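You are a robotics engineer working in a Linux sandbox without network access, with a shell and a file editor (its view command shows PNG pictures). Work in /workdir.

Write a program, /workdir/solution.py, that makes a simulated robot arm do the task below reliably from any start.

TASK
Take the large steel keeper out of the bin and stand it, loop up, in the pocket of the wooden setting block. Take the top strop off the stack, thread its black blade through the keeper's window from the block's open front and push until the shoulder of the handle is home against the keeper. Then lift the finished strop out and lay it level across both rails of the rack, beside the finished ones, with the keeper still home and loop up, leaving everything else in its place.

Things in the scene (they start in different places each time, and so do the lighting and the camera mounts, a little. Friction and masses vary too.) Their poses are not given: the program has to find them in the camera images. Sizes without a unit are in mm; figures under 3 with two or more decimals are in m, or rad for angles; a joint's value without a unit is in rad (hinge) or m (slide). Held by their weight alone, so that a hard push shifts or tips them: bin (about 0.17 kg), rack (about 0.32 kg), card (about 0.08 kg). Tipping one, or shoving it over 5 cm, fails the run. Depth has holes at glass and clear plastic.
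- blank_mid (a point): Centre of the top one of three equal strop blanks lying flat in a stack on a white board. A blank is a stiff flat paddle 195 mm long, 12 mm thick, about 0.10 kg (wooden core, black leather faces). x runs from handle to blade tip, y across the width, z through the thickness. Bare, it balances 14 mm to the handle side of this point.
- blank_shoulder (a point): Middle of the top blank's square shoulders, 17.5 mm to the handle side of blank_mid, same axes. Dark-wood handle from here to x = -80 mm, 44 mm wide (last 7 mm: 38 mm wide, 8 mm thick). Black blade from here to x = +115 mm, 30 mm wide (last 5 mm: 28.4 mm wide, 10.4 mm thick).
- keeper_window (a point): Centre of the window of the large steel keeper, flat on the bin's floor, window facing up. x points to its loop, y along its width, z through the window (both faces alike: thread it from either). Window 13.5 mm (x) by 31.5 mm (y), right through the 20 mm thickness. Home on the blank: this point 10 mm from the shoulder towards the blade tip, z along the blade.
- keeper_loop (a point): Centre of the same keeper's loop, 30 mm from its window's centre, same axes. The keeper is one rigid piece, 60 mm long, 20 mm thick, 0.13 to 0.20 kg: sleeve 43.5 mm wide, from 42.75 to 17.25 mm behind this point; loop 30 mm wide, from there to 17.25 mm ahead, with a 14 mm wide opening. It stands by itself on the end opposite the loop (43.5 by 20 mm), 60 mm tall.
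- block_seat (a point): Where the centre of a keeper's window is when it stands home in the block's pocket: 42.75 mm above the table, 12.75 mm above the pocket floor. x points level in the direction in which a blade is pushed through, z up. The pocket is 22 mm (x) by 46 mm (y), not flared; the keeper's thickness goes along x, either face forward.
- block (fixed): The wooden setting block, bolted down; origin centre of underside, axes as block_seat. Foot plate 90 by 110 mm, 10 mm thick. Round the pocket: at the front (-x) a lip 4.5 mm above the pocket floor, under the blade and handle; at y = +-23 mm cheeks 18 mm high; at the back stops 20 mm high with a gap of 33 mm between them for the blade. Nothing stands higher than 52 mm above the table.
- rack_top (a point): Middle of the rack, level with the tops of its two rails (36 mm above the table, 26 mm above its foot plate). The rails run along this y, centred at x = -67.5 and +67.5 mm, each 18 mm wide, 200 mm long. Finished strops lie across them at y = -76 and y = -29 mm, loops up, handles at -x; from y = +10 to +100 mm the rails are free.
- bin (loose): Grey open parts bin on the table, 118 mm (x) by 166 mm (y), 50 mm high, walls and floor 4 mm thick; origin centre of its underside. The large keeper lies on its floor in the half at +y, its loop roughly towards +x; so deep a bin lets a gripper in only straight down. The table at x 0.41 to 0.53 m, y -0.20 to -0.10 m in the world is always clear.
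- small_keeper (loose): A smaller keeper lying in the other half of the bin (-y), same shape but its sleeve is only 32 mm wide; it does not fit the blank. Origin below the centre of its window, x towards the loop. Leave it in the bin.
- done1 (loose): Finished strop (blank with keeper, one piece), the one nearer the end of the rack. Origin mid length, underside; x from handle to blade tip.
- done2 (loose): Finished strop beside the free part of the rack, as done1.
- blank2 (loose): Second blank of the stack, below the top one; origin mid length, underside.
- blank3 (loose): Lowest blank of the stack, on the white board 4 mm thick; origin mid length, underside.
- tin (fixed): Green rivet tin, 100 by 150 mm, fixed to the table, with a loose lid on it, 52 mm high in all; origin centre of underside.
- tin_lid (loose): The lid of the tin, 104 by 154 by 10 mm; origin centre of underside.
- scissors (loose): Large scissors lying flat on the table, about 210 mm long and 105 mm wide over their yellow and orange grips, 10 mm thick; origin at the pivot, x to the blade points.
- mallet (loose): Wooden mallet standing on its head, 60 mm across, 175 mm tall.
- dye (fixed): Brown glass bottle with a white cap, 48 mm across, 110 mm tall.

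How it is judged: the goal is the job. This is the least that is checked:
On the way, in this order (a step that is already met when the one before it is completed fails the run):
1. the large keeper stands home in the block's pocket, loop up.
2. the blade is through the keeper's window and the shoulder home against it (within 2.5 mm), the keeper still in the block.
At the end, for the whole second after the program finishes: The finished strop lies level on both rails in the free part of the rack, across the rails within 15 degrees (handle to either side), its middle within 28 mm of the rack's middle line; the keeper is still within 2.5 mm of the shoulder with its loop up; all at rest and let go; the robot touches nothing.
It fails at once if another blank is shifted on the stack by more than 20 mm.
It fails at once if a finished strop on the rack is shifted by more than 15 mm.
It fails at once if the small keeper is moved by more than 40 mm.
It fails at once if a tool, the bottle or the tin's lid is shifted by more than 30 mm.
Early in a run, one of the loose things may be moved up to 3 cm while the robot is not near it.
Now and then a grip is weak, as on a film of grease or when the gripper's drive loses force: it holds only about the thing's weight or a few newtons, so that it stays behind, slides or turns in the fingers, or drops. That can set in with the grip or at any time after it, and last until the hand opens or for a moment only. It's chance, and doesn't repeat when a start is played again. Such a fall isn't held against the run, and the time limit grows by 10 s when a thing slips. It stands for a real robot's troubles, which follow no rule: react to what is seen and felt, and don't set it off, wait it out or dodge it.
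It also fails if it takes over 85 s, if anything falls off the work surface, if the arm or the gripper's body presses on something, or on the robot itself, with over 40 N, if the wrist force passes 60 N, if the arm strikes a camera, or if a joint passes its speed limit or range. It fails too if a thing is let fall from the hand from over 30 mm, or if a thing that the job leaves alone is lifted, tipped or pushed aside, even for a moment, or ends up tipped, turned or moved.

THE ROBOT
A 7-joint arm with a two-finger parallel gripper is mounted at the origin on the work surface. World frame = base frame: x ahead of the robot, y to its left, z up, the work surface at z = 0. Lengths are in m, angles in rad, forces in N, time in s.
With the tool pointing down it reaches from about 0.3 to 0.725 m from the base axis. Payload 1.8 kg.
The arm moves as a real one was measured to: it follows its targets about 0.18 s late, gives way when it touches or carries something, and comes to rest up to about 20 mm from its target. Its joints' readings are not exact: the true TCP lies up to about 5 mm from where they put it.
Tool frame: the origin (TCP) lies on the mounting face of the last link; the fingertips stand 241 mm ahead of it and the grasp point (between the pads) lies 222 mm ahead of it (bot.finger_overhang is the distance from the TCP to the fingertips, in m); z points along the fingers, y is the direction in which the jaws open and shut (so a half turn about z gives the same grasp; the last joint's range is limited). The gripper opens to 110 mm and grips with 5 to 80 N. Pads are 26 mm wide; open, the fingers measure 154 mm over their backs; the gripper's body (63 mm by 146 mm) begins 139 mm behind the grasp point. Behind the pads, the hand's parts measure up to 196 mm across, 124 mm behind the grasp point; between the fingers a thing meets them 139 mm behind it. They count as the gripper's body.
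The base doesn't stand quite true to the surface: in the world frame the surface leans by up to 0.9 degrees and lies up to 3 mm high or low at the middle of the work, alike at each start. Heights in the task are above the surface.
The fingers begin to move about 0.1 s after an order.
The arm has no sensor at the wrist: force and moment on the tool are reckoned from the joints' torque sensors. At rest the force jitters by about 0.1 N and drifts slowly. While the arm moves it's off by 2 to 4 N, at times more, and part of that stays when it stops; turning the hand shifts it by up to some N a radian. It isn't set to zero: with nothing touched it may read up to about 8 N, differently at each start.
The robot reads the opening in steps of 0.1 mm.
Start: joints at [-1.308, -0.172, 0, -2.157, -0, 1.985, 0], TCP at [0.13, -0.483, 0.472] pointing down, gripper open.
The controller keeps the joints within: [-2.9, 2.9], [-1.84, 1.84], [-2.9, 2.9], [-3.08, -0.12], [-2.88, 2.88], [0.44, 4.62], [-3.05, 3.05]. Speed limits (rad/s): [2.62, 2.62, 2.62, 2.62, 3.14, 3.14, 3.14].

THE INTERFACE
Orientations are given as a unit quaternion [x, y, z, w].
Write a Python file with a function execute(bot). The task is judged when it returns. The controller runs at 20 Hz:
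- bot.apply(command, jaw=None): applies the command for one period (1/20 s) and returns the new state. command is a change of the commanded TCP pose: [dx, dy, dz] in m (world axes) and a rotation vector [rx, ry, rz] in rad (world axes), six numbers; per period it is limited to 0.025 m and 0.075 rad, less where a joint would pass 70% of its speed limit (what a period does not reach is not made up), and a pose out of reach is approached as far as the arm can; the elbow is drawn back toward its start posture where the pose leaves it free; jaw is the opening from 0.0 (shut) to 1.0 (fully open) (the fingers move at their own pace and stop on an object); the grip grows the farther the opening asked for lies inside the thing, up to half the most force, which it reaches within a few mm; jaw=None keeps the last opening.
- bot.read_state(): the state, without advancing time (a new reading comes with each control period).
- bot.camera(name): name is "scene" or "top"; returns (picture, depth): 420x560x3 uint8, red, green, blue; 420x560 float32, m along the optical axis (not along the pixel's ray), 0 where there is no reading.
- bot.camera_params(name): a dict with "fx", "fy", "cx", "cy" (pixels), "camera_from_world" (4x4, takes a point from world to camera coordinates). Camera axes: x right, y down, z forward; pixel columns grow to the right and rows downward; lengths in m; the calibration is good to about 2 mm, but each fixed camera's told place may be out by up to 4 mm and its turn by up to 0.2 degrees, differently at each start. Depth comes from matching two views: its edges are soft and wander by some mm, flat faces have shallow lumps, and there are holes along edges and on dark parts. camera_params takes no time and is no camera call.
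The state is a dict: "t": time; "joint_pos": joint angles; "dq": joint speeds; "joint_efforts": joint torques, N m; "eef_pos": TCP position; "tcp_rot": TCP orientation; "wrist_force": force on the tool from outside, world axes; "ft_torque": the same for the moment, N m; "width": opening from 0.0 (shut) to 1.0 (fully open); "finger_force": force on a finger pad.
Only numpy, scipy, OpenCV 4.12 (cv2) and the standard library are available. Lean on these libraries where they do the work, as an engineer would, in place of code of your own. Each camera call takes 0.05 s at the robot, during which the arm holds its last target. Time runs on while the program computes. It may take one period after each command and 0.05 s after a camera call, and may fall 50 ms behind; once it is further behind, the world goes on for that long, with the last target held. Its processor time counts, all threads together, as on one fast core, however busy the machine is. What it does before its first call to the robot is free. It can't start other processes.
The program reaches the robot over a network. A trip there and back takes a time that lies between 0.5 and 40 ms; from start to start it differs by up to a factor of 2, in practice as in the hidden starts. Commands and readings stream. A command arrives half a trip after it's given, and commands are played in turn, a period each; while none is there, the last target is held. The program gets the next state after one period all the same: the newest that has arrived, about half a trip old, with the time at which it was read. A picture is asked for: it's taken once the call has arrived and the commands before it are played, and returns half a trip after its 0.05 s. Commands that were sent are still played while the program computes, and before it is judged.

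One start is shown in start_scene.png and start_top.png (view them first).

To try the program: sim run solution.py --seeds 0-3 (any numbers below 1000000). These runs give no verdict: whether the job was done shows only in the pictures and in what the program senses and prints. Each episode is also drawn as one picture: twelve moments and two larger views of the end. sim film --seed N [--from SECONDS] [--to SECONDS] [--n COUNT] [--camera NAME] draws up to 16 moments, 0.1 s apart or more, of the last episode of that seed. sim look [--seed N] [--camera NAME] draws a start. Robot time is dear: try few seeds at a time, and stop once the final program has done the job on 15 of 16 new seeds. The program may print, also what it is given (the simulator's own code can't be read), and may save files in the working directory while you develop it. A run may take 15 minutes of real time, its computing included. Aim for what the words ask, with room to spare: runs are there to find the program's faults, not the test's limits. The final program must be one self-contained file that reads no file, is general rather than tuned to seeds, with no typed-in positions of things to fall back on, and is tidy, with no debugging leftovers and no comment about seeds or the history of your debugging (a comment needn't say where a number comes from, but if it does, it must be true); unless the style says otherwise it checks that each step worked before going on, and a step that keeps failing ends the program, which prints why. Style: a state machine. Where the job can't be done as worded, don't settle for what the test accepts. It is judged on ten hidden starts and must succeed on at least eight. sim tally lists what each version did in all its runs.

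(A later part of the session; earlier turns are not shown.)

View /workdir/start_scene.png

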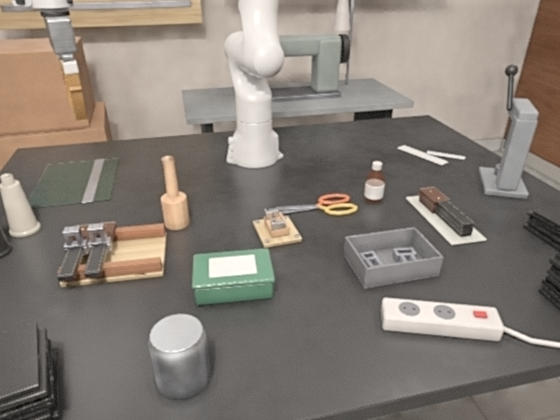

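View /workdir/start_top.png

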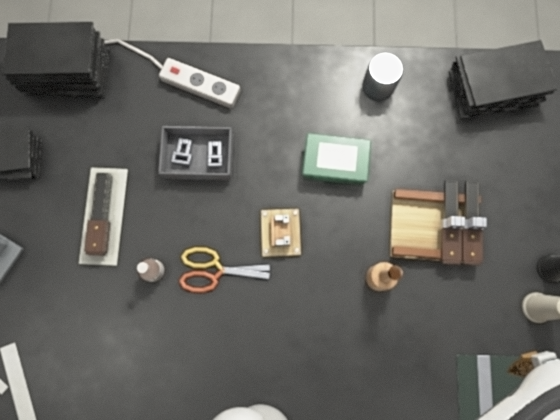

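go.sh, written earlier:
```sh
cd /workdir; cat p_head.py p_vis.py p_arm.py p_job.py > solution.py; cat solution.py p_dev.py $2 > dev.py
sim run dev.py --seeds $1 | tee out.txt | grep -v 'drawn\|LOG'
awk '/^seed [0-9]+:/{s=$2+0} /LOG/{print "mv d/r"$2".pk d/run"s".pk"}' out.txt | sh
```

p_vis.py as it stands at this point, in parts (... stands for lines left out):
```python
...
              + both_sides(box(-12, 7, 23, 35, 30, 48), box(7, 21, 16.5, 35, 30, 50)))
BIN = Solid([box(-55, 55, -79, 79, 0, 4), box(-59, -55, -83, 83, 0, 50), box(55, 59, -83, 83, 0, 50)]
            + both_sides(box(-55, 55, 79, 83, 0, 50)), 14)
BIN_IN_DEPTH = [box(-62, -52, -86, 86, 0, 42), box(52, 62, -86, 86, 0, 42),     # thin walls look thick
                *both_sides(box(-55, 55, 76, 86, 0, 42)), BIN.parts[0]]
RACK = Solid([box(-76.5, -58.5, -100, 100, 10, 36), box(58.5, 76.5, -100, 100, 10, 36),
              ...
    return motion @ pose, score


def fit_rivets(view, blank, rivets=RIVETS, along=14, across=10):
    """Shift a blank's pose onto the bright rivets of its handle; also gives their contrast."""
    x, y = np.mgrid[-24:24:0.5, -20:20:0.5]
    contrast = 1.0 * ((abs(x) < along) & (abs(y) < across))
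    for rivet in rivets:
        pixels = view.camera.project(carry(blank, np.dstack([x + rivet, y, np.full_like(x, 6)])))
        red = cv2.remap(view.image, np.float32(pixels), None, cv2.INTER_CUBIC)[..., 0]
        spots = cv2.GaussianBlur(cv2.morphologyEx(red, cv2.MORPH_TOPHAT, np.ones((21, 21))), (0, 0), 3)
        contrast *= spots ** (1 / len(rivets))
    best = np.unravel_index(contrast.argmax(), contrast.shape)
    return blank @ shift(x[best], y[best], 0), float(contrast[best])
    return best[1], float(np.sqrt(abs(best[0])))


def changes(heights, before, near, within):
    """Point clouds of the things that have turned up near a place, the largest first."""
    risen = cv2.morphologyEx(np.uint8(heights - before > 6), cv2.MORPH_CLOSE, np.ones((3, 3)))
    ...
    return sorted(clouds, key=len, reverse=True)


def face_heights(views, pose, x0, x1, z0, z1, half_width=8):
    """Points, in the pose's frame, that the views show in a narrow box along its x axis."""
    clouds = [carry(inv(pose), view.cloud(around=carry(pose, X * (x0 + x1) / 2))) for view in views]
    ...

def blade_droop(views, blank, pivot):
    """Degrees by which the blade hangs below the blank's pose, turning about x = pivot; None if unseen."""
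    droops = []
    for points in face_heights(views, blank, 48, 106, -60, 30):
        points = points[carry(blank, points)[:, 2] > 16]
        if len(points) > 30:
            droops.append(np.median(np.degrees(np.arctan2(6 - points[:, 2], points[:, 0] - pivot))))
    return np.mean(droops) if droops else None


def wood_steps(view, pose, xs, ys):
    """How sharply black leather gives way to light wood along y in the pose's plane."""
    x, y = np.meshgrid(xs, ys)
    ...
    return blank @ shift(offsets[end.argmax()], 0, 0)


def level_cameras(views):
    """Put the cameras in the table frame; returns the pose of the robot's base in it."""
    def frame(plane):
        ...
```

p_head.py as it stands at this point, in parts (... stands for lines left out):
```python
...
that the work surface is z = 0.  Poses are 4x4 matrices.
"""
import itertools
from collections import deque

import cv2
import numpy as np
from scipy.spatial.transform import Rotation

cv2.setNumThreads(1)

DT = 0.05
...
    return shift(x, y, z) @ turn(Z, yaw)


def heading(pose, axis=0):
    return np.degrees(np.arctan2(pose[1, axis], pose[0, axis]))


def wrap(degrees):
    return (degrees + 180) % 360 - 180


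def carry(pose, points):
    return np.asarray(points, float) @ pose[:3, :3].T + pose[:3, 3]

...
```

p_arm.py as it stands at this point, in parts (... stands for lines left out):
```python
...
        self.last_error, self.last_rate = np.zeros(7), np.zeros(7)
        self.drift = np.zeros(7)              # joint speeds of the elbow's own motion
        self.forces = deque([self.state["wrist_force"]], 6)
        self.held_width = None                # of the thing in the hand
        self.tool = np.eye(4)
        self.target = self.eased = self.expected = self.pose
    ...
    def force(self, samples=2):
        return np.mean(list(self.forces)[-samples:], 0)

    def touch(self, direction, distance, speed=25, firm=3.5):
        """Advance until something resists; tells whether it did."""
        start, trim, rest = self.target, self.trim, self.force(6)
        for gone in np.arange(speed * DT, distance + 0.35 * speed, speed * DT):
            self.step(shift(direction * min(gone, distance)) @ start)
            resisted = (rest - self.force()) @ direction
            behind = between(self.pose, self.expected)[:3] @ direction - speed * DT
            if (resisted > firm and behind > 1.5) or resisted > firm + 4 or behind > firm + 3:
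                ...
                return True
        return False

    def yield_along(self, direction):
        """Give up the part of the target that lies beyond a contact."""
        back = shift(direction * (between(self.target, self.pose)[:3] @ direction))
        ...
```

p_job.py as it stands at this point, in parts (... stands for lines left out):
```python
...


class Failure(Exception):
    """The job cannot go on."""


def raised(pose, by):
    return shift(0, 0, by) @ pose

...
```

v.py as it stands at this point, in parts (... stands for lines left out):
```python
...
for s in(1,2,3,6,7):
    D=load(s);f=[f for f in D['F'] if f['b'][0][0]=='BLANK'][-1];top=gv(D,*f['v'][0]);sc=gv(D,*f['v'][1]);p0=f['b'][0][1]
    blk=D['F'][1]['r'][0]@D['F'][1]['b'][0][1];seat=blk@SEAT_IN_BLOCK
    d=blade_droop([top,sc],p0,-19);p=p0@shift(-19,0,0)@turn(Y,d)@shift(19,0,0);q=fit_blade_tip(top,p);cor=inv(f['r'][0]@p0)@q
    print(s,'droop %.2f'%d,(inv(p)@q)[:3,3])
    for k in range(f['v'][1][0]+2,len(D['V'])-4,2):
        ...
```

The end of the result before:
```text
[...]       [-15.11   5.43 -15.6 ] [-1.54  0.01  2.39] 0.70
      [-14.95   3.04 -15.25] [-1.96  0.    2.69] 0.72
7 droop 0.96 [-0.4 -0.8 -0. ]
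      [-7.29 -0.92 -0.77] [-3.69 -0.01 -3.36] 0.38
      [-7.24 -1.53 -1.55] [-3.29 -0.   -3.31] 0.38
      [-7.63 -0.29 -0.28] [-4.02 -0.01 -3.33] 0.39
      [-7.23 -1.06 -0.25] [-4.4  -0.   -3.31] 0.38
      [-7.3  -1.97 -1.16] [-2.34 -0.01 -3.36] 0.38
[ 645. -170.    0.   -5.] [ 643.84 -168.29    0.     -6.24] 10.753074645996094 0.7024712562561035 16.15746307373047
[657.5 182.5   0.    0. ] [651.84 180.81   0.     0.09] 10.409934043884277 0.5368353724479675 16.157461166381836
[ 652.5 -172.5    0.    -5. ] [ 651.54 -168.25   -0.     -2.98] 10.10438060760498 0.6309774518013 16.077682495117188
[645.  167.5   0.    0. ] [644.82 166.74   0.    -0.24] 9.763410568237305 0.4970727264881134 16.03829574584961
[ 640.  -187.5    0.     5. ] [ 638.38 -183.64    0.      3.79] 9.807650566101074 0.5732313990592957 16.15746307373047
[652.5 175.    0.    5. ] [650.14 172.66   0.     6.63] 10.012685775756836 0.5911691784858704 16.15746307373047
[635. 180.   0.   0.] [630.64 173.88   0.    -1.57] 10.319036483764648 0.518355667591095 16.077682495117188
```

```bash
cd /workdir; python3 - <<'E'
s=open('p_vis.py').read()
a=s.index("def wood_steps");b=s.index("def level_cameras")
s=s[:a]+'''def blade_sideways(view, blank):
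    """How far the blade lies to the blank's +y, seen from above against the block's wood."""
    def wood(ys):
        x, y = np.meshgrid(np.arange(99, 109), ys)
        pixels = view.camera.project(carry(blank, np.dstack([x, y, 0 * x])))
        colour = cv2.remap(view.image, np.float32(pixels), None, cv2.INTER_CUBIC)
        return np.mean((colour.clip(0) / 255) ** GAMMA @ (1, 0, -0.6), 1)

    offsets = np.arange(-8, 8, 0.1)
    eye = carry(inv(blank), view.camera.eye)
    half = 15 + 6 * abs(eye[1]) / eye[2]
    rise = sum(wood(offsets + side * (half + 1.1)) - wood(offsets + side * (half - 1.1)) for side in (1, -1))
    return offsets[rise.argmax()]


def keeper_gap(view, blank):
    """The gap between a blank's shoulder and an upright keeper on its blade; None if there is none."""
    loop, = face_points([view], blank, -10, 120, 40, 56)
    if len(loop) < 15:
        return None
    keeper = blank @ shift(np.median(loop[:, 0]), 0, 0) @ UPRIGHT
    motion, _ = fit_edges([view], [(KEEPER, keeper)], [slide(blank[:3, 0], 7), slide(blank[:3, 1], 1)],
                          [(BLANK, blank)])
    return (inv(blank) @ motion @ keeper)[0, 3] - 10


def is_seated(views, seat):
    """Whether the top of a keeper's loop is where it should be above the pocket."""
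    loop = np.vstack(face_points(views, seat, -30, 30, 40, 70, 12))
    return len(loop) > 15 and abs(loop[:, 0].mean()) < 6.5 and abs(np.median(loop[:, 2]) - 46) < 4


def has_moved(bodies, before, after, screens):
    """Whether the bodies lie differently in two pictures from one camera."""
    (first, score), (second, new_score) = (
        fit_edges([view], bodies, [slide(X, 14), slide(Y, 14)], screens) for view in (before, after))
    return norm((second - first)[:2, 3] * (0.5, 1)) > 3 or new_score < 0.7 * score


def find_fallen_keeper(views, heights, points):
    """The best of a keeper's resting poses for a cloud of points, and its score."""
    top = np.percentile(points[:, 2], 80)
    found = []
    for attitude in (np.eye(4), turn(Y, 11) @ turn(X, 90), UPRIGHT, inv(UPRIGHT)):
        corners = carry(attitude, KEEPER.corners)
        support = top - np.ptp(corners[:, 2])
        if support < -9:
            continue
        support = 0 if support < 2.5 else support
        rest = shift(*-corners.mean(0)[:2], support - corners[:, 2].min()) @ attitude
        place, misfit = match_heights(heights, KEEPER.at(rest), range(0, 360, 10), points.mean(0), 15,
                                      support, 2)
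        pose, score = fit_lying(views, KEEPER, place @ rest, 5, 8)
        found.append((score - misfit / 40, score, pose))
    return max(found, key=lambda f: f[0], default=(0, 0, None))[:0:-1]


def find_fallen_blank(view, points):
    """A blank's pose, which may slope, from a cloud of points, and its rivets' contrast."""
    centre = points[:, :2].mean(0)
    axes = np.linalg.svd(points[:, :2] - centre, full_matrices=False)[2]
    along, across = axes @ (points[:, :2] - centre).T
    if np.ptp(along) < 130:
        return None, 0
    spine = abs(across) < 8
    slope, level = siegelslopes(points[spine, 2], along[spine])
    middle = (along.min() + along.max()) / 2
    pose = (placed(*(centre + middle * axes[0]), level + slope * middle, np.degrees(np.arctan2(*axes[0, ::-1])))
            @ turn(Y, -np.degrees(np.arctan(slope))))
    found = []
    for way in (0, 180):
        blank = pose @ turn(Z, way) @ shift(80 - np.ptp(along) / 2, 0, -6)
        blank, _ = fit_lying([view], BLANK, fit_rivets(view, blank)[0], 3, 5)
        found.append(fit_rivets(view, blank, 8, 4))
    return max(found, key=lambda f: f[1])


'''+s[b:]
s=s.replace("face_heights","face_points").replace("blank, rivets=RIVETS, along","blank, along").replace("for rivet in rivets","for rivet in RIVETS").replace("spots ** (1 / len(rivets))","np.sqrt(spots)").replace("np.arctan2(6 - points","np.arctan2(5.3 - points")
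s=s.replace("    droops = []\n","    droops = []                               # depth shows so narrow a face a little low, at 5.3\n")
open('p_vis.py','w').write(s)
s=open('p_head.py').read()
s=s.replace("import Rotation\n","import Rotation\nfrom scipy.stats import siegelslopes\n").replace("import deque","import Counter, deque")
open('p_head.py','w').write(s)
s=open('p_arm.py').read()
s=s.replace("    def yield_along",'''    def scrub(self, frame, goal, seconds):
        """Press lightly along the frame's x and sweep across it until the tool has slipped in to x = goal."""
        ahead, rest, push = frame[:3, 0], self.unloaded, 4.0
        centre, begun = (inv(frame) @ self.target)[:3, 3], 0.0
        for time in np.arange(0, seconds, DT):
            here = (inv(frame) @ self.pose)[:3, 3]
            if here[0] > goal:
                self.target = self.eased = self.expected = frame @ shift(here)
                return True
            if here[0] > centre[0] + 3.5:
                centre, begun = here, time
            spent = time - begun
            sweep = (min(1.5 + 1.5 * spent, 3.5) * np.sin(2 * np.pi * spent / 0.9),
                     (1.0 + 0.75 * spent) * np.sin(2 * np.pi * spent / 3.1))
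            push = np.clip(push + 0.15 * (3.0 - (rest - self.force(4)) @ ahead), 3, 8)
            self.step(frame @ shift(here[0], *(centre[1:] + sweep)), [ahead], push * ahead)
        return False

    def yield_along''')
s=s.replace("        start, trim, rest = self.target, self.trim, self.force(6)\n","        start, trim = self.target, self.trim\n        if tare:\n            self.unloaded = self.force(6)\n").replace("resisted = (rest - self","resisted = (self.unloaded - self").replace("firm=3.5):","firm=3.5, tare=True):")
s=s.replace("        self.held_width = None  ","        self.unloaded = self.force()          # the force reading with nothing touched\n        self.held_width = None  ")
open('p_arm.py','w').write(s)
E
cat > p_job.py <<'E'
# ----------------------------------------------------------------------- job

DOWN = turn(X, 180)                           # the hand pointing down
CLEAR_SPOT = (470, -150)                      # middle of the table area that is always clear
LOOP_WIDTH, SLEEVE_WIDTH, KEEPER_THICKNESS, HANDLE_WIDTH = 30, 43.5, 20, 44
KEEPER_WEIGHT, BLANK_WEIGHT = 1.6, 1.0        # N
CARRY_HEIGHT = 125                            # a strop clears standing keepers
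HOME = 106                                    # the blade's tip beyond the seat, all pushed home
MOST_TRIES = 4

# The hand's pose in the frame of the thing that it holds.  The slanted grasp
# turns a flat keeper upright with the hand never more than 45 degrees off plumb.
FLAT_GRASP = shift(31, 0, -2) @ DOWN
SLANT_GRASP = shift(27, 0, 3) @ turn(Y, 45) @ DOWN
HANDLE_GRASP = shift(-19, 0, -3.5) @ DOWN


class Failure(Exception):
    """The job cannot go on."""


def raised(pose, by):
    return shift(0, 0, by) @ pose


def at_height(pose, z):
    return raised(pose, z - pose[2, 3])


def pitched(pose, degrees, x, z=0):
    """The pose turned about an axis along its y, as a thing turns between the pads."""
    return pose @ shift(x, 0, z) @ turn(Y, degrees) @ shift(-x, 0, -z)


def handy(grasp):
    """Of a grasp and its half turn, the one that keeps the last joint nearer its middle."""
    return grasp if abs(heading(grasp)) < 110 else grasp @ turn(Z, 180)


class Job:
    """The state machine: each state is a method that returns the next one."""

    def __init__(self, bot):
        self.bot = bot
        self.top, self.scene = Camera(bot, "top"), Camera(bot, "scene")
        self.keeper = self.blank = None       # where each was last known to be
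        self.threaded = False                 # the blank carries the keeper
        self.after_loss = self.find_keeper    # the state that follows a lost grip

    def run(self):
        state, tries = self.survey, Counter()
        while state:
            tries[state] += 1
            if tries[state] > MOST_TRIES:
                raise Failure(f"{state.__name__} has not led on after {MOST_TRIES} tries")
            self.say(state.__name__)
            try:
                state = state()
            except GripLost:
                state = self.let_go("it slipped from the fingers")

    def say(self, text):
        print(f"{self.bot.read_state()['t']:5.1f} s  {text}")

    # ---- looking

    def view(self, camera, frames=1):
        return View(camera, [self.bot.camera(camera.name) for _ in range(frames)])

    def glance(self, *cameras):
        views = [self.view(camera) for camera in cameras or (self.top, self.scene)]
        self.arm.state = self.bot.read_state()
        return views

    def fingers(self):
        return [(FINGER, self.arm.hand @ turn(Z, side) @ shift(0, self.arm.width / 2, 0)) for side in (0, 180)]

    def whole_hand(self):
        return [*self.fingers(), (PALM, self.arm.hand)]

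    def register(self, view, solid, pose, mm, screens=()):
        """Shift the scene camera until it agrees with the top one about where a thing is."""
        motion, _ = fit_edges([view], [(solid, pose)], [slide(X, mm), slide(Y, mm)], screens)
        self.scene.pose = inv(motion) @ self.scene.pose

    def find_upright_hand(self, scene, mm):
        """Correct the arm's readings by the fingers' outline and the palm's depth."""
        hand = self.arm.hand
        sight = unit(carry(hand, (0, 0, -80)) - self.scene.eye)
        level = unit(np.cross(sight, Z))
        motion, score = fit_edges([scene], self.fingers(),
                                  [slide(level, mm), slide(np.cross(level, sight), mm)], [(PALM, hand)])
        x, y, z = carry(inv(motion @ hand), scene.cloud(2)).T
        slope = sight @ hand[:3, 0]
        proud = x + np.sign(slope) * PALM_FACE
        on_palm = (abs(y) < 60) & (abs(z + 194) < 22) & (abs(proud) < 15)
        if score > 0.33 and abs(slope) > 0.6 and on_palm.sum() > 50:
            self.arm.correct(motion[:3, 3] + sight * np.median(proud[on_palm]) / slope)

    def find_slanted_hand(self, views, screens=()):
        """Correct the arm's readings by the fingers as both cameras see them."""
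        motion, score = fit_edges(views, self.fingers(), [slide(axis, 5) for axis in (X, Y, Z)],
                                  [(PALM, self.arm.hand), *screens])
        if score > 0.4:
            self.arm.correct(motion[:3, 3])

    def in_seat(self):
        """The tool's position in the seat's frame."""
        return (inv(self.seat) @ self.arm.pose)[:3, 3]

    # ---- moves that several states share

    def stand_clear(self, place):
        """Withdraw the empty hand until the arm no longer hides a place from the top camera."""
        arm, y = self.arm, place[1, 3]
        near_side = np.clip(arm.target[1, 3], -200, 200)
        if -300 < near_side - y < 250:
            near_side = y - 300 if y > 50 else y + 250
        out = arm.target @ shift(0, 0, -45)
        arm.move(at_height(out, max(out[2, 3], 105)), placed(CLEAR_SPOT[0], near_side, 150, 0) @ DOWN)
        arm.wait(0.1)

    def let_go(self, why):
        """Open the hand and turn to looking for the thing that it held."""
        self.say(why)
        place = self.arm.hand
        if self.after_loss == self.find_keeper:
            self.keeper = place
        else:
            self.blank = place
        self.arm.release(self.arm.width + 14)
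        self.stand_clear(place)
        return self.after_loss

    def put_down(self, pose, why):
        """Lower a badly held thing from a pose until it rests, and let go."""
        self.arm.move(pose)
        self.arm.touch(-Z, pose[2, 3] + 20, 35)
        return self.let_go(why)

    def lower_into_pocket(self, attitude):
        """Lower the keeper, whose window is the tool: between the cheeks, back to the stops, down."""
        arm = self.arm
        for side in (-0.4, 1.3, -2.1, 3.0, -3.8):
            arm.move(self.seat @ shift(-3, side, 26) @ attitude)
            arm.settle(0.6, 0.6)
            arm.touch(-Z, 14)
            if self.in_seat()[2] < 15:
                break
        else:
            return False
        for back in (1, 2.5, 4):
            arm.move(self.seat @ shift(back, side, 9) @ attitude)
            arm.settle(0.8, 0.35)
            arm.touch(-Z, 14)
            if self.in_seat()[2] < 2.5:
                return True
        return False

    # ---- states: the keeper

    def survey(self):
        top, scene = self.view(self.top, 2), self.view(self.scene, 2)
        self.arm = Arm(self.bot, level_cameras([top, scene]))
        self.ground = top.height_map()
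        block, _ = match_heights(self.ground, BLOCK.parts, (-100, -90, -80))
        block, _ = match_heights(self.ground, BLOCK.parts, range(0, 360, 6), block[:3, 3], 20)
        self.block, score = fit_lying([top], BLOCK, fit_lying([top], BLOCK, block)[0], 2, 2)
        if score < 0.4:
            raise Failure("the setting block is not to be seen")
        self.seat = self.block @ SEAT_IN_BLOCK
        self.register(scene, BLOCK, self.block, 14)
        self.scene_at_block = self.scene.pose
        self.keeper_side = 0.0                # how far off the pocket's middle the keeper stands
        return self.find_keeper

    def find_keeper(self):
        self.after_loss, self.scene.pose = self.find_keeper, self.scene_at_block
        top, scene = views = self.glance()
        if is_seated(views, self.seat):
            return self.find_blank
        heights = top.height_map()
        self.bin, _ = fit_lying([top], BIN, match_heights(heights, BIN_IN_DEPTH, range(-20, 21, 5))[0], 9, 6)
        walls = [(BIN, self.bin)]
        place, _ = match_heights(heights, KEEPER.at(shift(0, 0, 14)), range(-45, 46, 5),
                                 carry(self.bin, (-12, 38, 0)), 28, 4, 1)
        found = [fit_lying([top], KEEPER, raised(place, 14), screens=walls)]
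        if self.keeper is not None:
            found += [find_fallen_keeper(views, heights, points)
                      for points in changes(heights, self.ground, self.keeper[:3, 3], 170)[:4] if len(points) < 700]
        keeper, score = max(found, key=lambda f: f[1])
        if score < 0.3:
            self.say("the large keeper is not to be seen")
            return self.find_keeper
        if self.keeper is None:
            self.ground = without(self.ground, KEEPER, keeper)
        self.keeper, self.earlier = keeper, scene
        self.register(scene, KEEPER, keeper, 6, walls)
        return self.regrasp_keeper if self.ready_for_slant() else self.pick_keeper

    def ready_for_slant(self):
        """Whether the keeper, either face forward, lies or stands so that the slanted grasp is free."""
        for keeper in (self.keeper, self.keeper @ turn(X, 180)):
            flat = keeper[2, 2] > 0.9 and norm(keeper[:3, 3] - (*CLEAR_SPOT, 10)) < 50
            upright = keeper[2, 0] > 0.9 and norm((keeper - self.seat)[:2, 3] * (2, 1)) < 150
            if (flat or upright) and keeper[:3, 1] @ self.seat[:3, 1] < -0.9:
                self.keeper = keeper
                return True
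        return False

    def grasp_from_above(self, opening):
        """The grasp on a flat keeper's loop, leaning just enough for the fingers' backs to clear the bin."""
        finger = FINGER.ends.reshape(-1, 3) + (0, opening / 2, 0)
        backs = np.vstack(both_sides(finger))

        def rolled(degrees):
            return self.keeper @ shift(0, 0, 4) @ turn(X, degrees) @ shift(0, 0, -4) @ FLAT_GRASP

        def room(grasp):
            return min(BIN_WALLS.distance(carry(inv(self.bin) @ grasp, backs)).min(), 3.5)

        return max((rolled(degrees) for degrees in sorted(range(-16, 17, 2), key=abs)), key=room)

    def pick_keeper(self):
        arm, keeper = self.arm, self.keeper
        flat = keeper[2, 2] > 0.9
        if flat:
            width = LOOP_WIDTH
            grasp = handy(self.grasp_from_above(width + 11))
        else:
            width, corners = KEEPER_THICKNESS, carry(keeper, KEEPER.corners)
            grasp = handy(placed(*corners.mean(0)[:2], corners[:, 2].max() - 18, heading(keeper, 2) + 90) @ DOWN)
        arm.opening = width + 11
        hover = at_height(grasp, max(68, grasp[2, 3] + 40))
        arm.move(at_height(grasp, max(arm.target[2, 3] - 25, hover[2, 3])), hover, overlap=0.7)
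        arm.settle(1.5, 0.5)
        scene, = self.glance(self.scene)
        if has_moved([(KEEPER, keeper), (BIN, self.bin)], self.earlier, scene, self.whole_hand()):
            return self.let_go("the bin has been moved")
        self.find_upright_hand(scene, 10)
        arm.move(raised(grasp, 22), grasp, speed=80)
        arm.settle(1.0, 0.3)
        if not arm.grip(width, SLEEVE_WIDTH, KEEPER_WEIGHT):
            return self.let_go("no firm hold on the keeper")
        arm.use_tool(inv(grasp) @ keeper)
        return self.lay_keeper if flat else self.topple_keeper

    def lay_keeper(self):
        arm = self.arm
        spot = placed(*CLEAR_SPOT, 10, heading(self.block) + 180) @ shift(-20, 0, 0)
        arm.move(at_height(arm.target, 90), at_height(spot, 90), raised(spot, 36))
        arm.wait(0.1)
        hanging = arm.touch(-Z, 26, 50)
        if hanging or not arm.touch(-Z, 22) or arm.pose[2, 3] > 17:
            return self.let_go("the keeper has shifted in the fingers")
        self.keeper = placed(*arm.pose[:2, 3], 10, heading(arm.pose))
        arm.release(LOOP_WIDTH + 26)
        return self.regrasp_keeper

    def topple_keeper(self):
        """Lean a keeper that is held by its faces on the table, so that it settles flat."""
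        arm = self.arm
        arm.use_tool(np.eye(4))
        above = placed(CLEAR_SPOT[0] + 10, CLEAR_SPOT[1], 110, np.copysign(90, heading(arm.hand))) @ DOWN
        arm.move(at_height(arm.target, max(110, arm.target[2, 3] + 35)), above)
        return self.put_down(nudge(at_height(above, 55), spin(Y, 35)), "the keeper is set down to lie flat")

    def regrasp_keeper(self):
        arm, self.scene.pose = self.arm, self.scene_at_block
        hover = self.keeper @ SLANT_GRASP @ shift(0, 0, -20)
        arm.opening = LOOP_WIDTH + 26
        if norm(between(arm.hand, hover)[:3]) < 50 and arm.hand[:3, 1] @ hover[:3, 1] > 0:
            arm.move(hover)
        else:
            arm.move(at_height(arm.target, 135), at_height(hover, 135), hover)
        arm.settle(1.5, 0.4)
        views = self.glance()
        self.find_slanted_hand(views)
        self.keeper, score = fit_lying(views[:1], KEEPER, self.keeper, 8, 8, self.whole_hand())
        if score < 0.4:
            return self.let_go("the keeper is not where it was left")
        arm.move(self.keeper @ SLANT_GRASP)
        arm.opening = LOOP_WIDTH + 10
        arm.settle(1.0, 0.5)
        if not arm.grip(LOOP_WIDTH, LOOP_WIDTH, KEEPER_WEIGHT):
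            return self.let_go("no firm hold on the keeper")
        arm.use_tool(inv(SLANT_GRASP))
        arm.move(raised(arm.target, 20 if self.keeper[2, 3] < 15 else 30))
        return self.stand_keeper

    def stand_keeper(self):
        """Turn the keeper upright behind the block and see how it sits in the fingers."""
        arm = self.arm
        show = self.seat @ shift(100, 0, 5 if arm.pose[2, 3] < 35 else 30) @ turn(Z, 180) @ UPRIGHT
        for _ in range(3):
            arm.move(show)
            arm.settle(1.5, 0.4)
            views = self.glance()
            self.find_slanted_hand(views, [(KEEPER, arm.pose)])
            seen, score = fit_held_keeper(views, arm.pose, self.whole_hand())
            tool = inv(arm.hand) @ seen
            lean = (show @ inv(tool))[:3, 2] @ -self.seat[:3, 0]
            if score < 0.4 or not -0.3 < lean < 0.9:
                break
            arm.use_tool(tool)
            if seen[2, 0] > np.cos(np.radians(6)):
                return self.seat_keeper
        return self.put_down(at_height(show, 45), "the keeper does not stay upright in the fingers")

    def seat_keeper(self):
        arm, attitude = self.arm, turn(Z, 180) @ UPRIGHT
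        behind, above = (self.seat @ shift(x, 0, 34) @ attitude for x in (90, -3))
        arm.move(behind, above)
        if not self.lower_into_pocket(attitude):
            self.say("the keeper does not go into the pocket")
            arm.move(above, behind)
            return self.stand_keeper
        self.keeper, self.keeper_side = arm.pose, np.clip(self.in_seat()[1], -0.8, 0.8)
        arm.release(LOOP_WIDTH + 20)
        arm.move(arm.target @ shift(0, 0, -60))
        arm.wait(0.1)
        if not is_seated(self.glance(), self.seat):
            return self.let_go("the keeper does not stand home")
        return self.find_blank

    # ---- states: the strop

    def find_blank(self):
        self.after_loss, self.scene.pose = self.find_blank, self.scene_at_block
        untouched = self.blank is None
        stacked = BLANK.at(shift(0, 0, 34))
        self.stand_clear(match_heights(self.ground, stacked, (-10, 0, 10), floor=4)[0] if untouched else self.blank)
        top, scene = views = self.glance()
        heights = top.height_map()
        if untouched:
            place, _ = match_heights(heights, stacked, range(-24, 25, 6), floor=4)
            found = [fit_rivets(top, fit_lying([top], BLANK, raised(place, 34))[0])]
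        else:
            found = [find_fallen_blank(top, points)
                     for points in changes(heights, self.ground, self.blank[:3, 3], 250)[:2]]
        blank, contrast = max(found, key=lambda f: f[1], default=(None, 0))
        if contrast < 18:
            self.say("the blank is not to be seen")
            return self.find_blank
        if untouched:
            self.unstacked = np.where(np.isfinite(heights), without(heights, BLANK, blank), self.ground)
            self.unstacked = without(self.unstacked, KEEPER, self.seat @ UPRIGHT)
        self.found, self.earlier = blank, scene
        self.threaded = keeper_gap(top, blank) is not None
        if not (untouched or self.threaded or is_seated(views, self.seat)):
            self.say("the keeper is neither on the blade nor in the block")
            self.keeper = self.blank = blank
            return self.find_keeper
        self.scene.pose = blank @ inv(fit_rivets(scene, blank, 10, 7)[0]) @ self.scene.pose
        return self.pick_blank

    def pick_blank(self):
        arm, blank = self.arm, self.found
        grasp = blank @ HANDLE_GRASP
        if not -150 < heading(grasp) < 110:
            grasp = grasp @ turn(Z, 180)
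        untouched = self.blank is None
        arm.opening = 24 if untouched else HANDLE_WIDTH + 16
        arm.move(at_height(grasp, 130), raised(grasp, 28 if untouched else 55), overlap=0.5)
        arm.settle(1.5, 0.5)
        scene, = self.glance(self.scene)
        if has_moved([(BLANK, blank)], self.earlier, scene, self.whole_hand()):
            self.say("the blank has been moved")
            return self.find_blank
        self.find_upright_hand(scene, 7)
        self.scene.pose = self.scene_at_block
        if untouched:
            # Feel for the handle's top, so that the fingertips stop short of the next blank.
            arm.move(raised(grasp, 17))
            if not arm.touch(-Z, 15, 20):
                self.say("the handle is not under the fingers")
                return self.find_blank
            arm.correct(Z * (blank[2, 3] + 6 - arm.pose[2, 3]))
            arm.move(raised(grasp, 14))
            arm.opening, self.ground = HANDLE_WIDTH + 16, self.unstacked
            arm.wait(0.2)
        arm.move(grasp, speed=60, accel=300)
        arm.settle(0.7, 0.5)
        if not arm.grip(HANDLE_WIDTH, HANDLE_WIDTH, BLANK_WEIGHT):
            return self.let_go("no firm hold on the handle")
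        arm.use_tool(inv(arm.hand) @ blank @ shift(0, (inv(blank) @ arm.hand)[1, 3], 0))
        if not self.threaded:
            return self.carry_blank
        if is_seated([scene], self.seat):
            arm.use_tool(arm.tool @ BLADE_TIP)
            return self.thread_blade
        return self.reseat_strop

    def carry_blank(self):
        arm = self.arm
        start, end = (at_height(p, CARRY_HEIGHT) for p in (arm.target, self.seat @ shift(-145, 0, 0)))
        arm.move(start, end, self.seat @ shift(-137, 0, 0))
        arm.use_tool(arm.tool @ BLADE_TIP)
        return self.aim_blade

    def aim_blade(self):
        """Hold the tip before the window and see where it really is."""
        arm, pivot = self.arm, HANDLE_GRASP[0, 3]
        for _ in range(3):
            arm.move(self.seat @ shift(-22, 0, 0))
            arm.settle(1.0, 0.5)
            top, scene = views = self.glance()
            blank = arm.pose @ inv(BLADE_TIP)
            droop = blade_droop(views, blank, pivot)
            if droop is None or not is_seated(views, self.seat):
                break
            # Short of a slip, the height felt at the stack is surer than depth.
            slipped = abs(droop) > 1.7
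            blank = pitched(blank, droop if slipped else 0.25 * droop, pivot)
            arm.use_tool(inv(arm.hand) @ blank @ BLADE_TIP)
            if (self.seat @ inv(arm.tool))[2, 2] > -np.cos(np.radians(13)):
                break
            if not slipped:
                arm.correct(blank[:3, 1] * blade_sideways(top, blank))
                if not self.blank_has_slid(scene):
                    arm.move(self.seat @ shift(-20, self.keeper_side, 0))
                    arm.settle(0.5, 0.6)
                    return self.thread_blade
        return self.put_down(self.seat @ shift(-30, 0, 0), "the blade cannot be aimed at the window")

    def blank_has_slid(self, scene):
        """Whether the blank has slid lengthwise in the fingers; if so, the tool follows it."""
        arm = self.arm
        blank = arm.pose @ inv(BLADE_TIP)
        motion, _ = fit_edges([scene], [(BLANK, blank)], [slide(blank[:3, 0], 16), slide(Z, 2)],
                              [*self.whole_hand(), (BLOCK, self.block), (KEEPER, self.seat @ UPRIGHT)])
        slid = motion[:3, 3] @ blank[:3, 0]
        if abs(slid) > 4.5:
            self.say(f"the blank has slid {slid:.0f} mm in the fingers")
            arm.use_tool(arm.tool @ shift(slid, 0, 0))
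        return abs(slid) > 4.5

    def thread_blade(self):
        """Work the tip through the window and between the stops."""
        arm, ahead = self.arm, self.seat[:3, 0]
        arm.unloaded = arm.force(6)
        for _ in range(4):
            if self.in_seat()[0] > 19 or not arm.touch(ahead, 22 - self.in_seat()[0], 22, tare=False):
                self.threaded = True
                return self.push_home
            if not arm.scrub(self.seat, max(self.in_seat()[0] + 3, 0), 6.5):
                break
        self.say("the blade does not find its way through")
        arm.move(shift(ahead * (-22 - self.in_seat()[0])) @ arm.pose, speed=50)
        return self.aim_blade

    def push_home(self):
        arm, ahead = self.arm, self.seat[:3, 0]
        if not arm.touch(ahead, max(HOME - 10 - self.in_seat()[0], 0), 65, 7, tare=False):
            stopped = arm.touch(ahead, HOME + 11 - self.in_seat()[0], 25, 7, tare=False)
        else:
            stopped = True
        top, scene = self.glance()
        felt = self.in_seat()[0]
        if not arm.firm or not stopped or felt > HOME + 3.5:
            return self.regrip_handle
        if felt < HOME - 3.5 and not self.blank_has_slid(scene):
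            self.say(f"the shoulder is stuck {HOME - felt:.0f} mm short")
            arm.scrub(self.seat, felt + 2, 2)
        if self.in_seat()[0] < HOME - 3.5:
            return self.push_home
        rack, _ = match_heights(top.height_map(), RACK.parts + FINISHED.parts, range(-18, 19, 6))
        self.rack, score = fit_lying([top], RACK, rack, 10, 7, [(FINISHED, rack)])
        if score < 0.3:
            raise Failure("the rack is not to be seen")
        return self.lift_strop

    def regrip_handle(self):
        """Take a new hold while the keeper in the block carries the blank."""
        arm = self.arm
        self.blank_has_slid(*self.glance(self.scene))
        tip = self.in_seat()
        blank = self.seat @ shift(min(tip[0], HOME) - 115, tip[1], -0.5)
        grasp = handy(blank @ HANDLE_GRASP) if arm.hand[:3, 0] @ blank[:3, 0] > 0 \
            else blank @ HANDLE_GRASP @ turn(Z, 180)
        arm.release(HANDLE_WIDTH + 10)
        arm.move(grasp)
        arm.settle()
        if not arm.grip(HANDLE_WIDTH, HANDLE_WIDTH, BLANK_WEIGHT):
            return self.let_go("no firm hold on the handle")
        arm.use_tool(inv(grasp) @ blank @ BLADE_TIP)
        return self.thread_blade

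    def lift_strop(self):
        arm = self.arm
        arm.use_tool(arm.tool @ inv(BLADE_TIP))
        seated = arm.target
        arm.load += KEEPER_WEIGHT
        arm.move(raised(seated, 28), speed=50)
        return self.rack_strop

    def reseat_strop(self):
        """Bring a strop that was dropped back to the block, to push it home again."""
        arm = self.arm
        arm.use_tool(arm.tool @ shift(10 + self.gap, 0, 0))
        above = self.seat @ shift(-3, 0, 34)
        arm.move(at_height(arm.target, CARRY_HEIGHT), at_height(above, CARRY_HEIGHT), above)
        if not self.lower_into_pocket(np.eye(4)):
            raise Failure("the strop does not go back into the block")
        arm.use_tool(arm.tool @ shift(105 - self.gap, 0, 0))
        return self.thread_blade

    def rack_strop(self):
        arm = self.arm
        rest = self.rack @ shift(-13, 52, 42)
        # Carried a little tip up, the keeper tends toward the shoulder.
        start, end = (at_height(pose, CARRY_HEIGHT) @ turn(Y, -6) for pose in (arm.target, rest))
        arm.move(start, end, raised(rest, 14), speed=350, accel=700)
        arm.settle(1.5, 0.3)
        if not arm.touch(-Z, 26, firm=5):
            return self.let_go("the rails are not felt under the strop")
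        self.blank = rest
        arm.release(HANDLE_WIDTH + 16)
        self.stand_clear(rest)
        return self.inspect

    def inspect(self):
        top = self.view(self.top, 2)
        place, _ = match_heights(top.height_map(), STROP.at(shift(0, 0, 42)),
                                 heading(self.rack) + np.arange(-12, 13, 4), self.blank[:3, 3], 25, 10, 1)
        strop, contrast = fit_rivets(top, fit_lying([top], STROP, raised(place, 42))[0])
        gap = keeper_gap(top, strop)
        middle = inv(self.rack) @ strop @ shift(17.5, 0, 0)
        x, y, skew = middle[0, 3], middle[1, 3], heading(middle)
        if contrast < 18 or gap is None or gap > 2.5 or abs(x) > 22 or not 32 < y < 78 or abs(skew) > 10:
            self.say("the strop does not lie on the rack as it should")
            return self.find_blank
        self.say(f"done: strop at ({x:.0f}, {y:.0f}) mm on the rack, {skew:.1f} degrees askew, "
                 f"keeper {gap:.1f} mm from the shoulder")
        return None


def execute(bot):
    job = Job(bot)
    try:
        job.run()
    except Failure as failure:
        job.say(f"giving up: {failure}")
E
python3 - <<'E'
s=open('p_job.py').read()
a=s.index("def raised");b=s.index("def handy");blk=s[a:b];s=s[:a]+s[b:]
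s=s.replace("        self.threaded = keeper_gap(top, blank) is not None\n","        self.gap = keeper_gap(top, blank)\n        self.threaded = self.gap is not None\n")
open('p_job.py','w').write(s)
h=open('p_head.py').read();h=h.replace("def heading",blk+"def heading").replace("def wrap(degrees):\n    return (degrees + 180) % 360 - 180\n\n\n","");open('p_head.py','w').write(h)
s=open('p_vis.py').read()
s=s.replace("def changes(",'''def without(heights, solid, pose):
    """The height map as it would be with a thing taken away."""
    corners = carry(pose, solid.corners)
    covered = np.zeros(MAP_SHAPE, np.uint8)
    cv2.fillConvexPoly(covered, cv2.convexHull(np.int32(((corners[:, :2] - MAP_CORNER) / CELL)[:, ::-1])), 1)
    covered = cv2.dilate(covered, np.ones((5, 5)))
    return np.where(covered, heights.clip(None, np.float32(corners[:, 2].min())), heights)


def changes(''')
s=s.replace("def find_fallen_keeper",'''def fit_held_keeper(views, pose, screens):
    """A keeper's pose between the pads, where it may have slid or turned, and its score."""
    def fit(degrees):
        start = pitched(pose, degrees, 32)
        x, y, z = start[:3, :3].T
        motion, score = fit_edges(views, [(KEEPER, start)], [slide(x, 5), slide(z, 5), spin(y, 6)], screens,
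                                  carry(start, (20, 0, 0)))
        return motion @ start, score

    found = fit(0)
    if found[1] < 0.55:
        found = max(found, *map(fit, range(-45, 46, 10)), key=lambda f: f[1] - 0.04 * (f is not found))
    return found


def find_fallen_keeper''').replace("BIN_IN_DEPTH =","BIN_WALLS = Solid(BIN.parts[1:], 40)\nBIN_IN_DEPTH =")
open('p_vis.py','w').write(s)
s=open('p_job.py').read()
s=s.replace("finger = FINGER.ends.reshape(-1, 3) + (0, opening / 2, 0)","finger = np.linspace(*FINGER.ends.swapaxes(0, 1), 7).reshape(-1, 3) + (0, opening / 2, 0)")
open('p_job.py','w').write(s)
E
cat >> p_dev.py <<'E'
_J=[];_ji=Job.__init__
def ji(s,b):_ji(s,b);_J.append(s)
Job.__init__=ji
def _tr(cls,n,fmt):
    f=getattr(cls,n) if cls else globals()[n]
    def g(*a,**k):
        r=f(*a,**k);print('          .%.1f'%_B[0].read_state()['t'],n,*fmt(a,r));return r
    setattr(cls,n,g) if cls else globals().__setitem__(n,g)
_tr(Arm,'touch',lambda a,r:(r,_J[0].in_seat()));_tr(Arm,'scrub',lambda a,r:(r,_J[0].in_seat()));_tr(Arm,'correct',lambda a,r:(a[1],));_tr(Arm,'grip',lambda a,r:(r,round(a[0].width,1)))
_tr(None,'blade_droop',lambda a,r:(r,));_tr(None,'keeper_gap',lambda a,r:(r,));_tr(None,'fit_held_keeper',lambda a,r:(between(a[1],r[0]),r[1]));_tr(None,'find_fallen_keeper',lambda a,r:(r[1],None if r[0] is None else (r[0][:3,3],r[0][2,:3])));_tr(None,'find_fallen_blank',lambda a,r:(r[1],None if r[0] is None else (r[0][:3,3],r[0][:3,0])))
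E
sh go.sh 4-7
```

```text
seed 4: ran (53.59 s, 0.82 s of it while the program computed)
  peaks (forces smoothed over 0.04 s; joint_speed as a share of its limit): {'wrist_N': 9.75, 'joint_speed': 0.51}
  printed:
      0.0 s  survey
      0.5 s  find_keeper
      0.8 s  pick_keeper
              .4.6 correct [-3.53  2.04 -2.04]
              .6.5 grip True 28.0
      6.5 s  lay_keeper
              .10.7 touch False [162.73   2.47 -22.48]
              .11.4 touch True [163.58   4.14 -35.84]
     11.7 s  regrasp_keeper
              .13.7 correct [-1.92  1.5   2.42]
              .16.2 grip True 26.2
     16.7 s  stand_keeper
              .19.6 correct [ 0.9  -3.99 -2.33]
              .19.6 fit_held_keeper [-0.38 -3.03  0.33 -0.02  0.    0.  ] 0.7617045044898987
     19.6 s  seat_keeper
              .22.7 touch False [-2.45  0.   11.58]
              .23.9 touch True [0.26 0.43 0.35]
     25.2 s  find_blank
              .28.3 keeper_gap None
     28.3 s  pick_blank
              .30.4 correct [0.75 2.7  0.01]
              .31.5 touch True [387.49  32.51  -2.43]
              .31.5 correct [-0.   -0.   -0.32]
              .33.9 grip True 39.2
     33.9 s  carry_blank
     37.5 s  aim_blade
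              .38.4 blade_droop 0.286482593094865
              .38.4 correct [ 1.59 -0.21  0.  ]
     39.5 s  thread_blade
              .41.7 touch False [21.21  0.74 -0.  ]
     41.7 s  push_home
              .43.2 touch False [96.57  0.83 -0.04]
              .43.9 touch True [103.75   1.41   0.28]
     44.2 s  lift_strop
     45.0 s  rack_strop
              .49.5 touch True [-451.12  -28.44   -0.64]
     52.0 s  inspect
              .52.2 keeper_gap 0.9006487869379498
     52.2 s  done: strop at (6, 50) mm on the rack, -0.3 degrees askew, keeper 0.9 mm from the shoulder
seed 5: ran (56.6 s, 0.95 s of it while the program computed)
  peaks (forces smoothed over 0.04 s; joint_speed as a share of its limit): {'wrist_N': 6.65, 'joint_speed': 0.57}
  printed:
      0.0 s  survey
      0.5 s  find_keeper
      0.8 s  pick_keeper
              .4.0 correct [-3.78 -0.34 -1.02]
              .6.0 grip True 28.8
      6.0 s  lay_keeper
              .9.8 touch False [178.56  -0.62 -22.65]
              .10.4 touch True [179.79   0.72 -35.07]
     10.8 s  regrasp_keeper
              .12.8 correct [-0.19  4.    0.33]
              .14.4 grip True 27.5
     14.8 s  stand_keeper
              .17.7 correct [ 0.   -3.26  1.13]
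              .17.7 fit_held_keeper [-0.2  -3.18 -1.03 -0.03  0.   -0.  ] 0.6097127199172974
     17.7 s  seat_keeper
              .20.9 touch False [-2.84  0.36 11.99]
              .22.0 touch True [0.17 0.1  1.11]
     23.3 s  find_blank
              .26.5 keeper_gap None
     26.5 s  pick_blank
     29.3 s  the blank has been moved
     29.3 s  find_blank
              .31.6 keeper_gap None
     31.6 s  pick_blank
              .33.8 correct [ 0.51 -1.52 -1.9 ]
              .34.8 touch True [-392.57  -64.84   -2.19]
              .34.8 correct [-0.   -0.   -0.56]
              .37.2 grip True 41.2
     37.2 s  carry_blank
     40.6 s  aim_blade
              .41.7 blade_droop -0.05893725805267014
              .41.7 correct [ 0.4  -0.03 -0.  ]
     42.7 s  thread_blade
              .44.9 touch False [21.43  0.01  0.12]
     44.9 s  push_home
              .46.4 touch False [97.26  0.19 -0.08]
              .47.2 touch True [108.     0.48   0.12]
     47.4 s  lift_strop
     48.2 s  rack_strop
              .52.6 touch True [348.99  17.92  -0.66]
     55.0 s  inspect
              .55.2 keeper_gap 0.03712403122011665
     55.2 s  done: strop at (6, 57) mm on the rack, 0.4 degrees askew, keeper 0.0 mm from the shoulder
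seed 6: ran (74.42 s, 1.13 s of it while the program computed)
  peaks (forces smoothed over 0.04 s; joint_speed as a share of its limit): {'wrist_N': 9.98, 'joint_speed': 0.53}
  printed:
      0.0 s  survey
      0.5 s  find_keeper
      0.8 s  pick_keeper
              .4.6 correct [-5.16  1.27 -0.28]
              .6.5 grip True 28.6
      6.5 s  lay_keeper
      6.9 s  it slipped from the fingers
      9.4 s  find_keeper
              .9.8 find_fallen_keeper 0.44105276465415955 (array([632.46, 219.57,  10.  ]), array([0., 0., 1.]))
      9.8 s  pick_keeper
              .13.8 grip True 27.1
     13.8 s  lay_keeper
              .17.7 touch False [153.57   3.47 -23.37]
              .18.3 touch True [153.75   4.71 -34.3 ]
     18.7 s  regrasp_keeper
              .20.7 correct [ 1.67  2.88 -1.37]
              .22.2 grip True 25.6
     22.7 s  stand_keeper
              .25.6 correct [ 0.62 -3.91  0.01]
              .25.6 fit_held_keeper [-0.04 -1.31  0.85 -0.03  0.    0.  ] 0.6843846440315247
     25.6 s  seat_keeper
              .28.7 touch False [-2.39  0.35 11.9 ]
              .29.9 touch True [0.22 0.22 0.67]
     31.2 s  find_blank
              .34.4 keeper_gap None
     34.4 s  pick_blank
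              .36.8 correct [-3.07 -0.56  0.24]
              .37.9 touch True [-392.72   -7.67   -2.25]
              .37.9 correct [-0.  -0.  -0.5]
              .40.2 grip True 39.7
     40.2 s  carry_blank
     40.6 s  it slipped from the fingers
     43.0 s  find_blank
              .44.4 find_fallen_blank 51.71558993901613 (array([493.32, 378.25,  34.44]), array([ 0.99,  0.14, -0.01]))
              .44.4 find_fallen_blank 0 None
              .44.4 keeper_gap None
     44.4 s  pick_blank
              .46.5 correct [-2.03  1.69  0.57]
              .49.0 grip True 39.8
     49.0 s  carry_blank
     52.5 s  aim_blade
              .53.6 blade_droop 0.2531836682242514
              .53.6 correct [ 6.   -0.22 -0.01]
     54.7 s  thread_blade
              .55.9 touch True [-2.77  0.55  0.34]
              .61.3 scrub True [ 1.59 -1.86 -3.73]
              .62.5 touch False [21.07 -0.91 -3.2 ]
     62.5 s  push_home
              .64.0 touch False [97.91 -0.18 -2.55]
              .64.8 touch True [107.27   0.14  -2.39]
     65.1 s  lift_strop
     65.9 s  rack_strop
              .70.4 touch True [318.81  59.27  -1.16]
     72.8 s  inspect
              .73.0 keeper_gap -0.3489389910145064
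     73.0 s  done: strop at (5, 54) mm on the rack, 1.0 degrees askew, keeper -0.3 mm from the shoulder
seed 7: ran (59.52 s, 1.04 s of it while the program computed)
  peaks (forces smoothed over 0.04 s; joint_speed as a share of its limit): {'wrist_N': 7.57, 'joint_speed': 0.54}
  printed:
      0.0 s  survey
      0.5 s  find_keeper
      0.8 s  pick_keeper
              .4.6 correct [-6.98  1.77 -0.41]
              .6.4 grip True 29.4
      6.4 s  lay_keeper
              .10.5 touch False [182.71  10.29 -22.89]
              .11.2 touch True [183.31  10.86 -33.31]
     11.5 s  regrasp_keeper
              .13.5 correct [ 2.21  0.63 -1.95]
              .15.1 grip True 27.4
     15.5 s  stand_keeper
              .18.4 correct [ 0.46 -3.2   1.27]
              .18.4 fit_held_keeper [-0.04 -0.49  0.61 -0.02  0.    0.  ] 0.5364770293235779
     18.4 s  seat_keeper
              .21.6 touch False [-2.87  0.63 12.09]
              .22.8 touch True [0.59 0.87 1.87]
     24.0 s  find_blank
              .27.2 keeper_gap None
     27.2 s  pick_blank
              .29.3 correct [-1.45  2.06  0.15]
              .30.4 touch True [395.86  17.7   -1.95]
              .30.4 correct [-0.  -0.  -0.8]
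              .32.8 grip True 41.2
     32.8 s  carry_blank
     36.2 s  aim_blade
              .37.3 blade_droop -0.1746952304136116
              .37.3 correct [-1.99  0.16 -0.  ]
     38.2 s  thread_blade
              .39.0 touch True [-7.04  1.2   0.39]
              .42.0 scrub True [ 0.82 -0.49 -0.96]
              .43.3 touch False [20.68 -0.83 -1.14]
     43.3 s  push_home
              .44.8 touch False [98.13 -0.57 -0.85]
              .45.8 touch True [108.4    0.47  -0.91]
     46.0 s  lift_strop
     46.8 s  rack_strop
              .51.6 touch True [-427.9    -6.04   -0.16]
     54.0 s  inspect
              .54.2 keeper_gap -2.4698325003425907
     54.2 s  the strop does not lie on the rack as it should
     54.2 s  find_blank
              .55.5 find_fallen_blank 16.334064925592884 (array([499.38, 439.31,  42.53]), array([ 1.  ,  0.08, -0.02]))
     55.5 s  the blank is not to be seen
     55.5 s  find_blank
              .56.9 find_fallen_blank 10.513633462498547 (array([499.37, 440.06,  42.75]), array([ 1.  ,  0.08, -0.02]))
     56.9 s  the blank is not to be seen
     56.9 s  find_blank
              .58.1 find_fallen_blank 10.426062825790268 (array([500.67, 439.86,  42.32]), array([ 1.  ,  0.07, -0.  ]))
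     58.1 s  the blank is not to be seen
     58.1 s  giving up: find_blank has not led on after 4 tries
4 run
```

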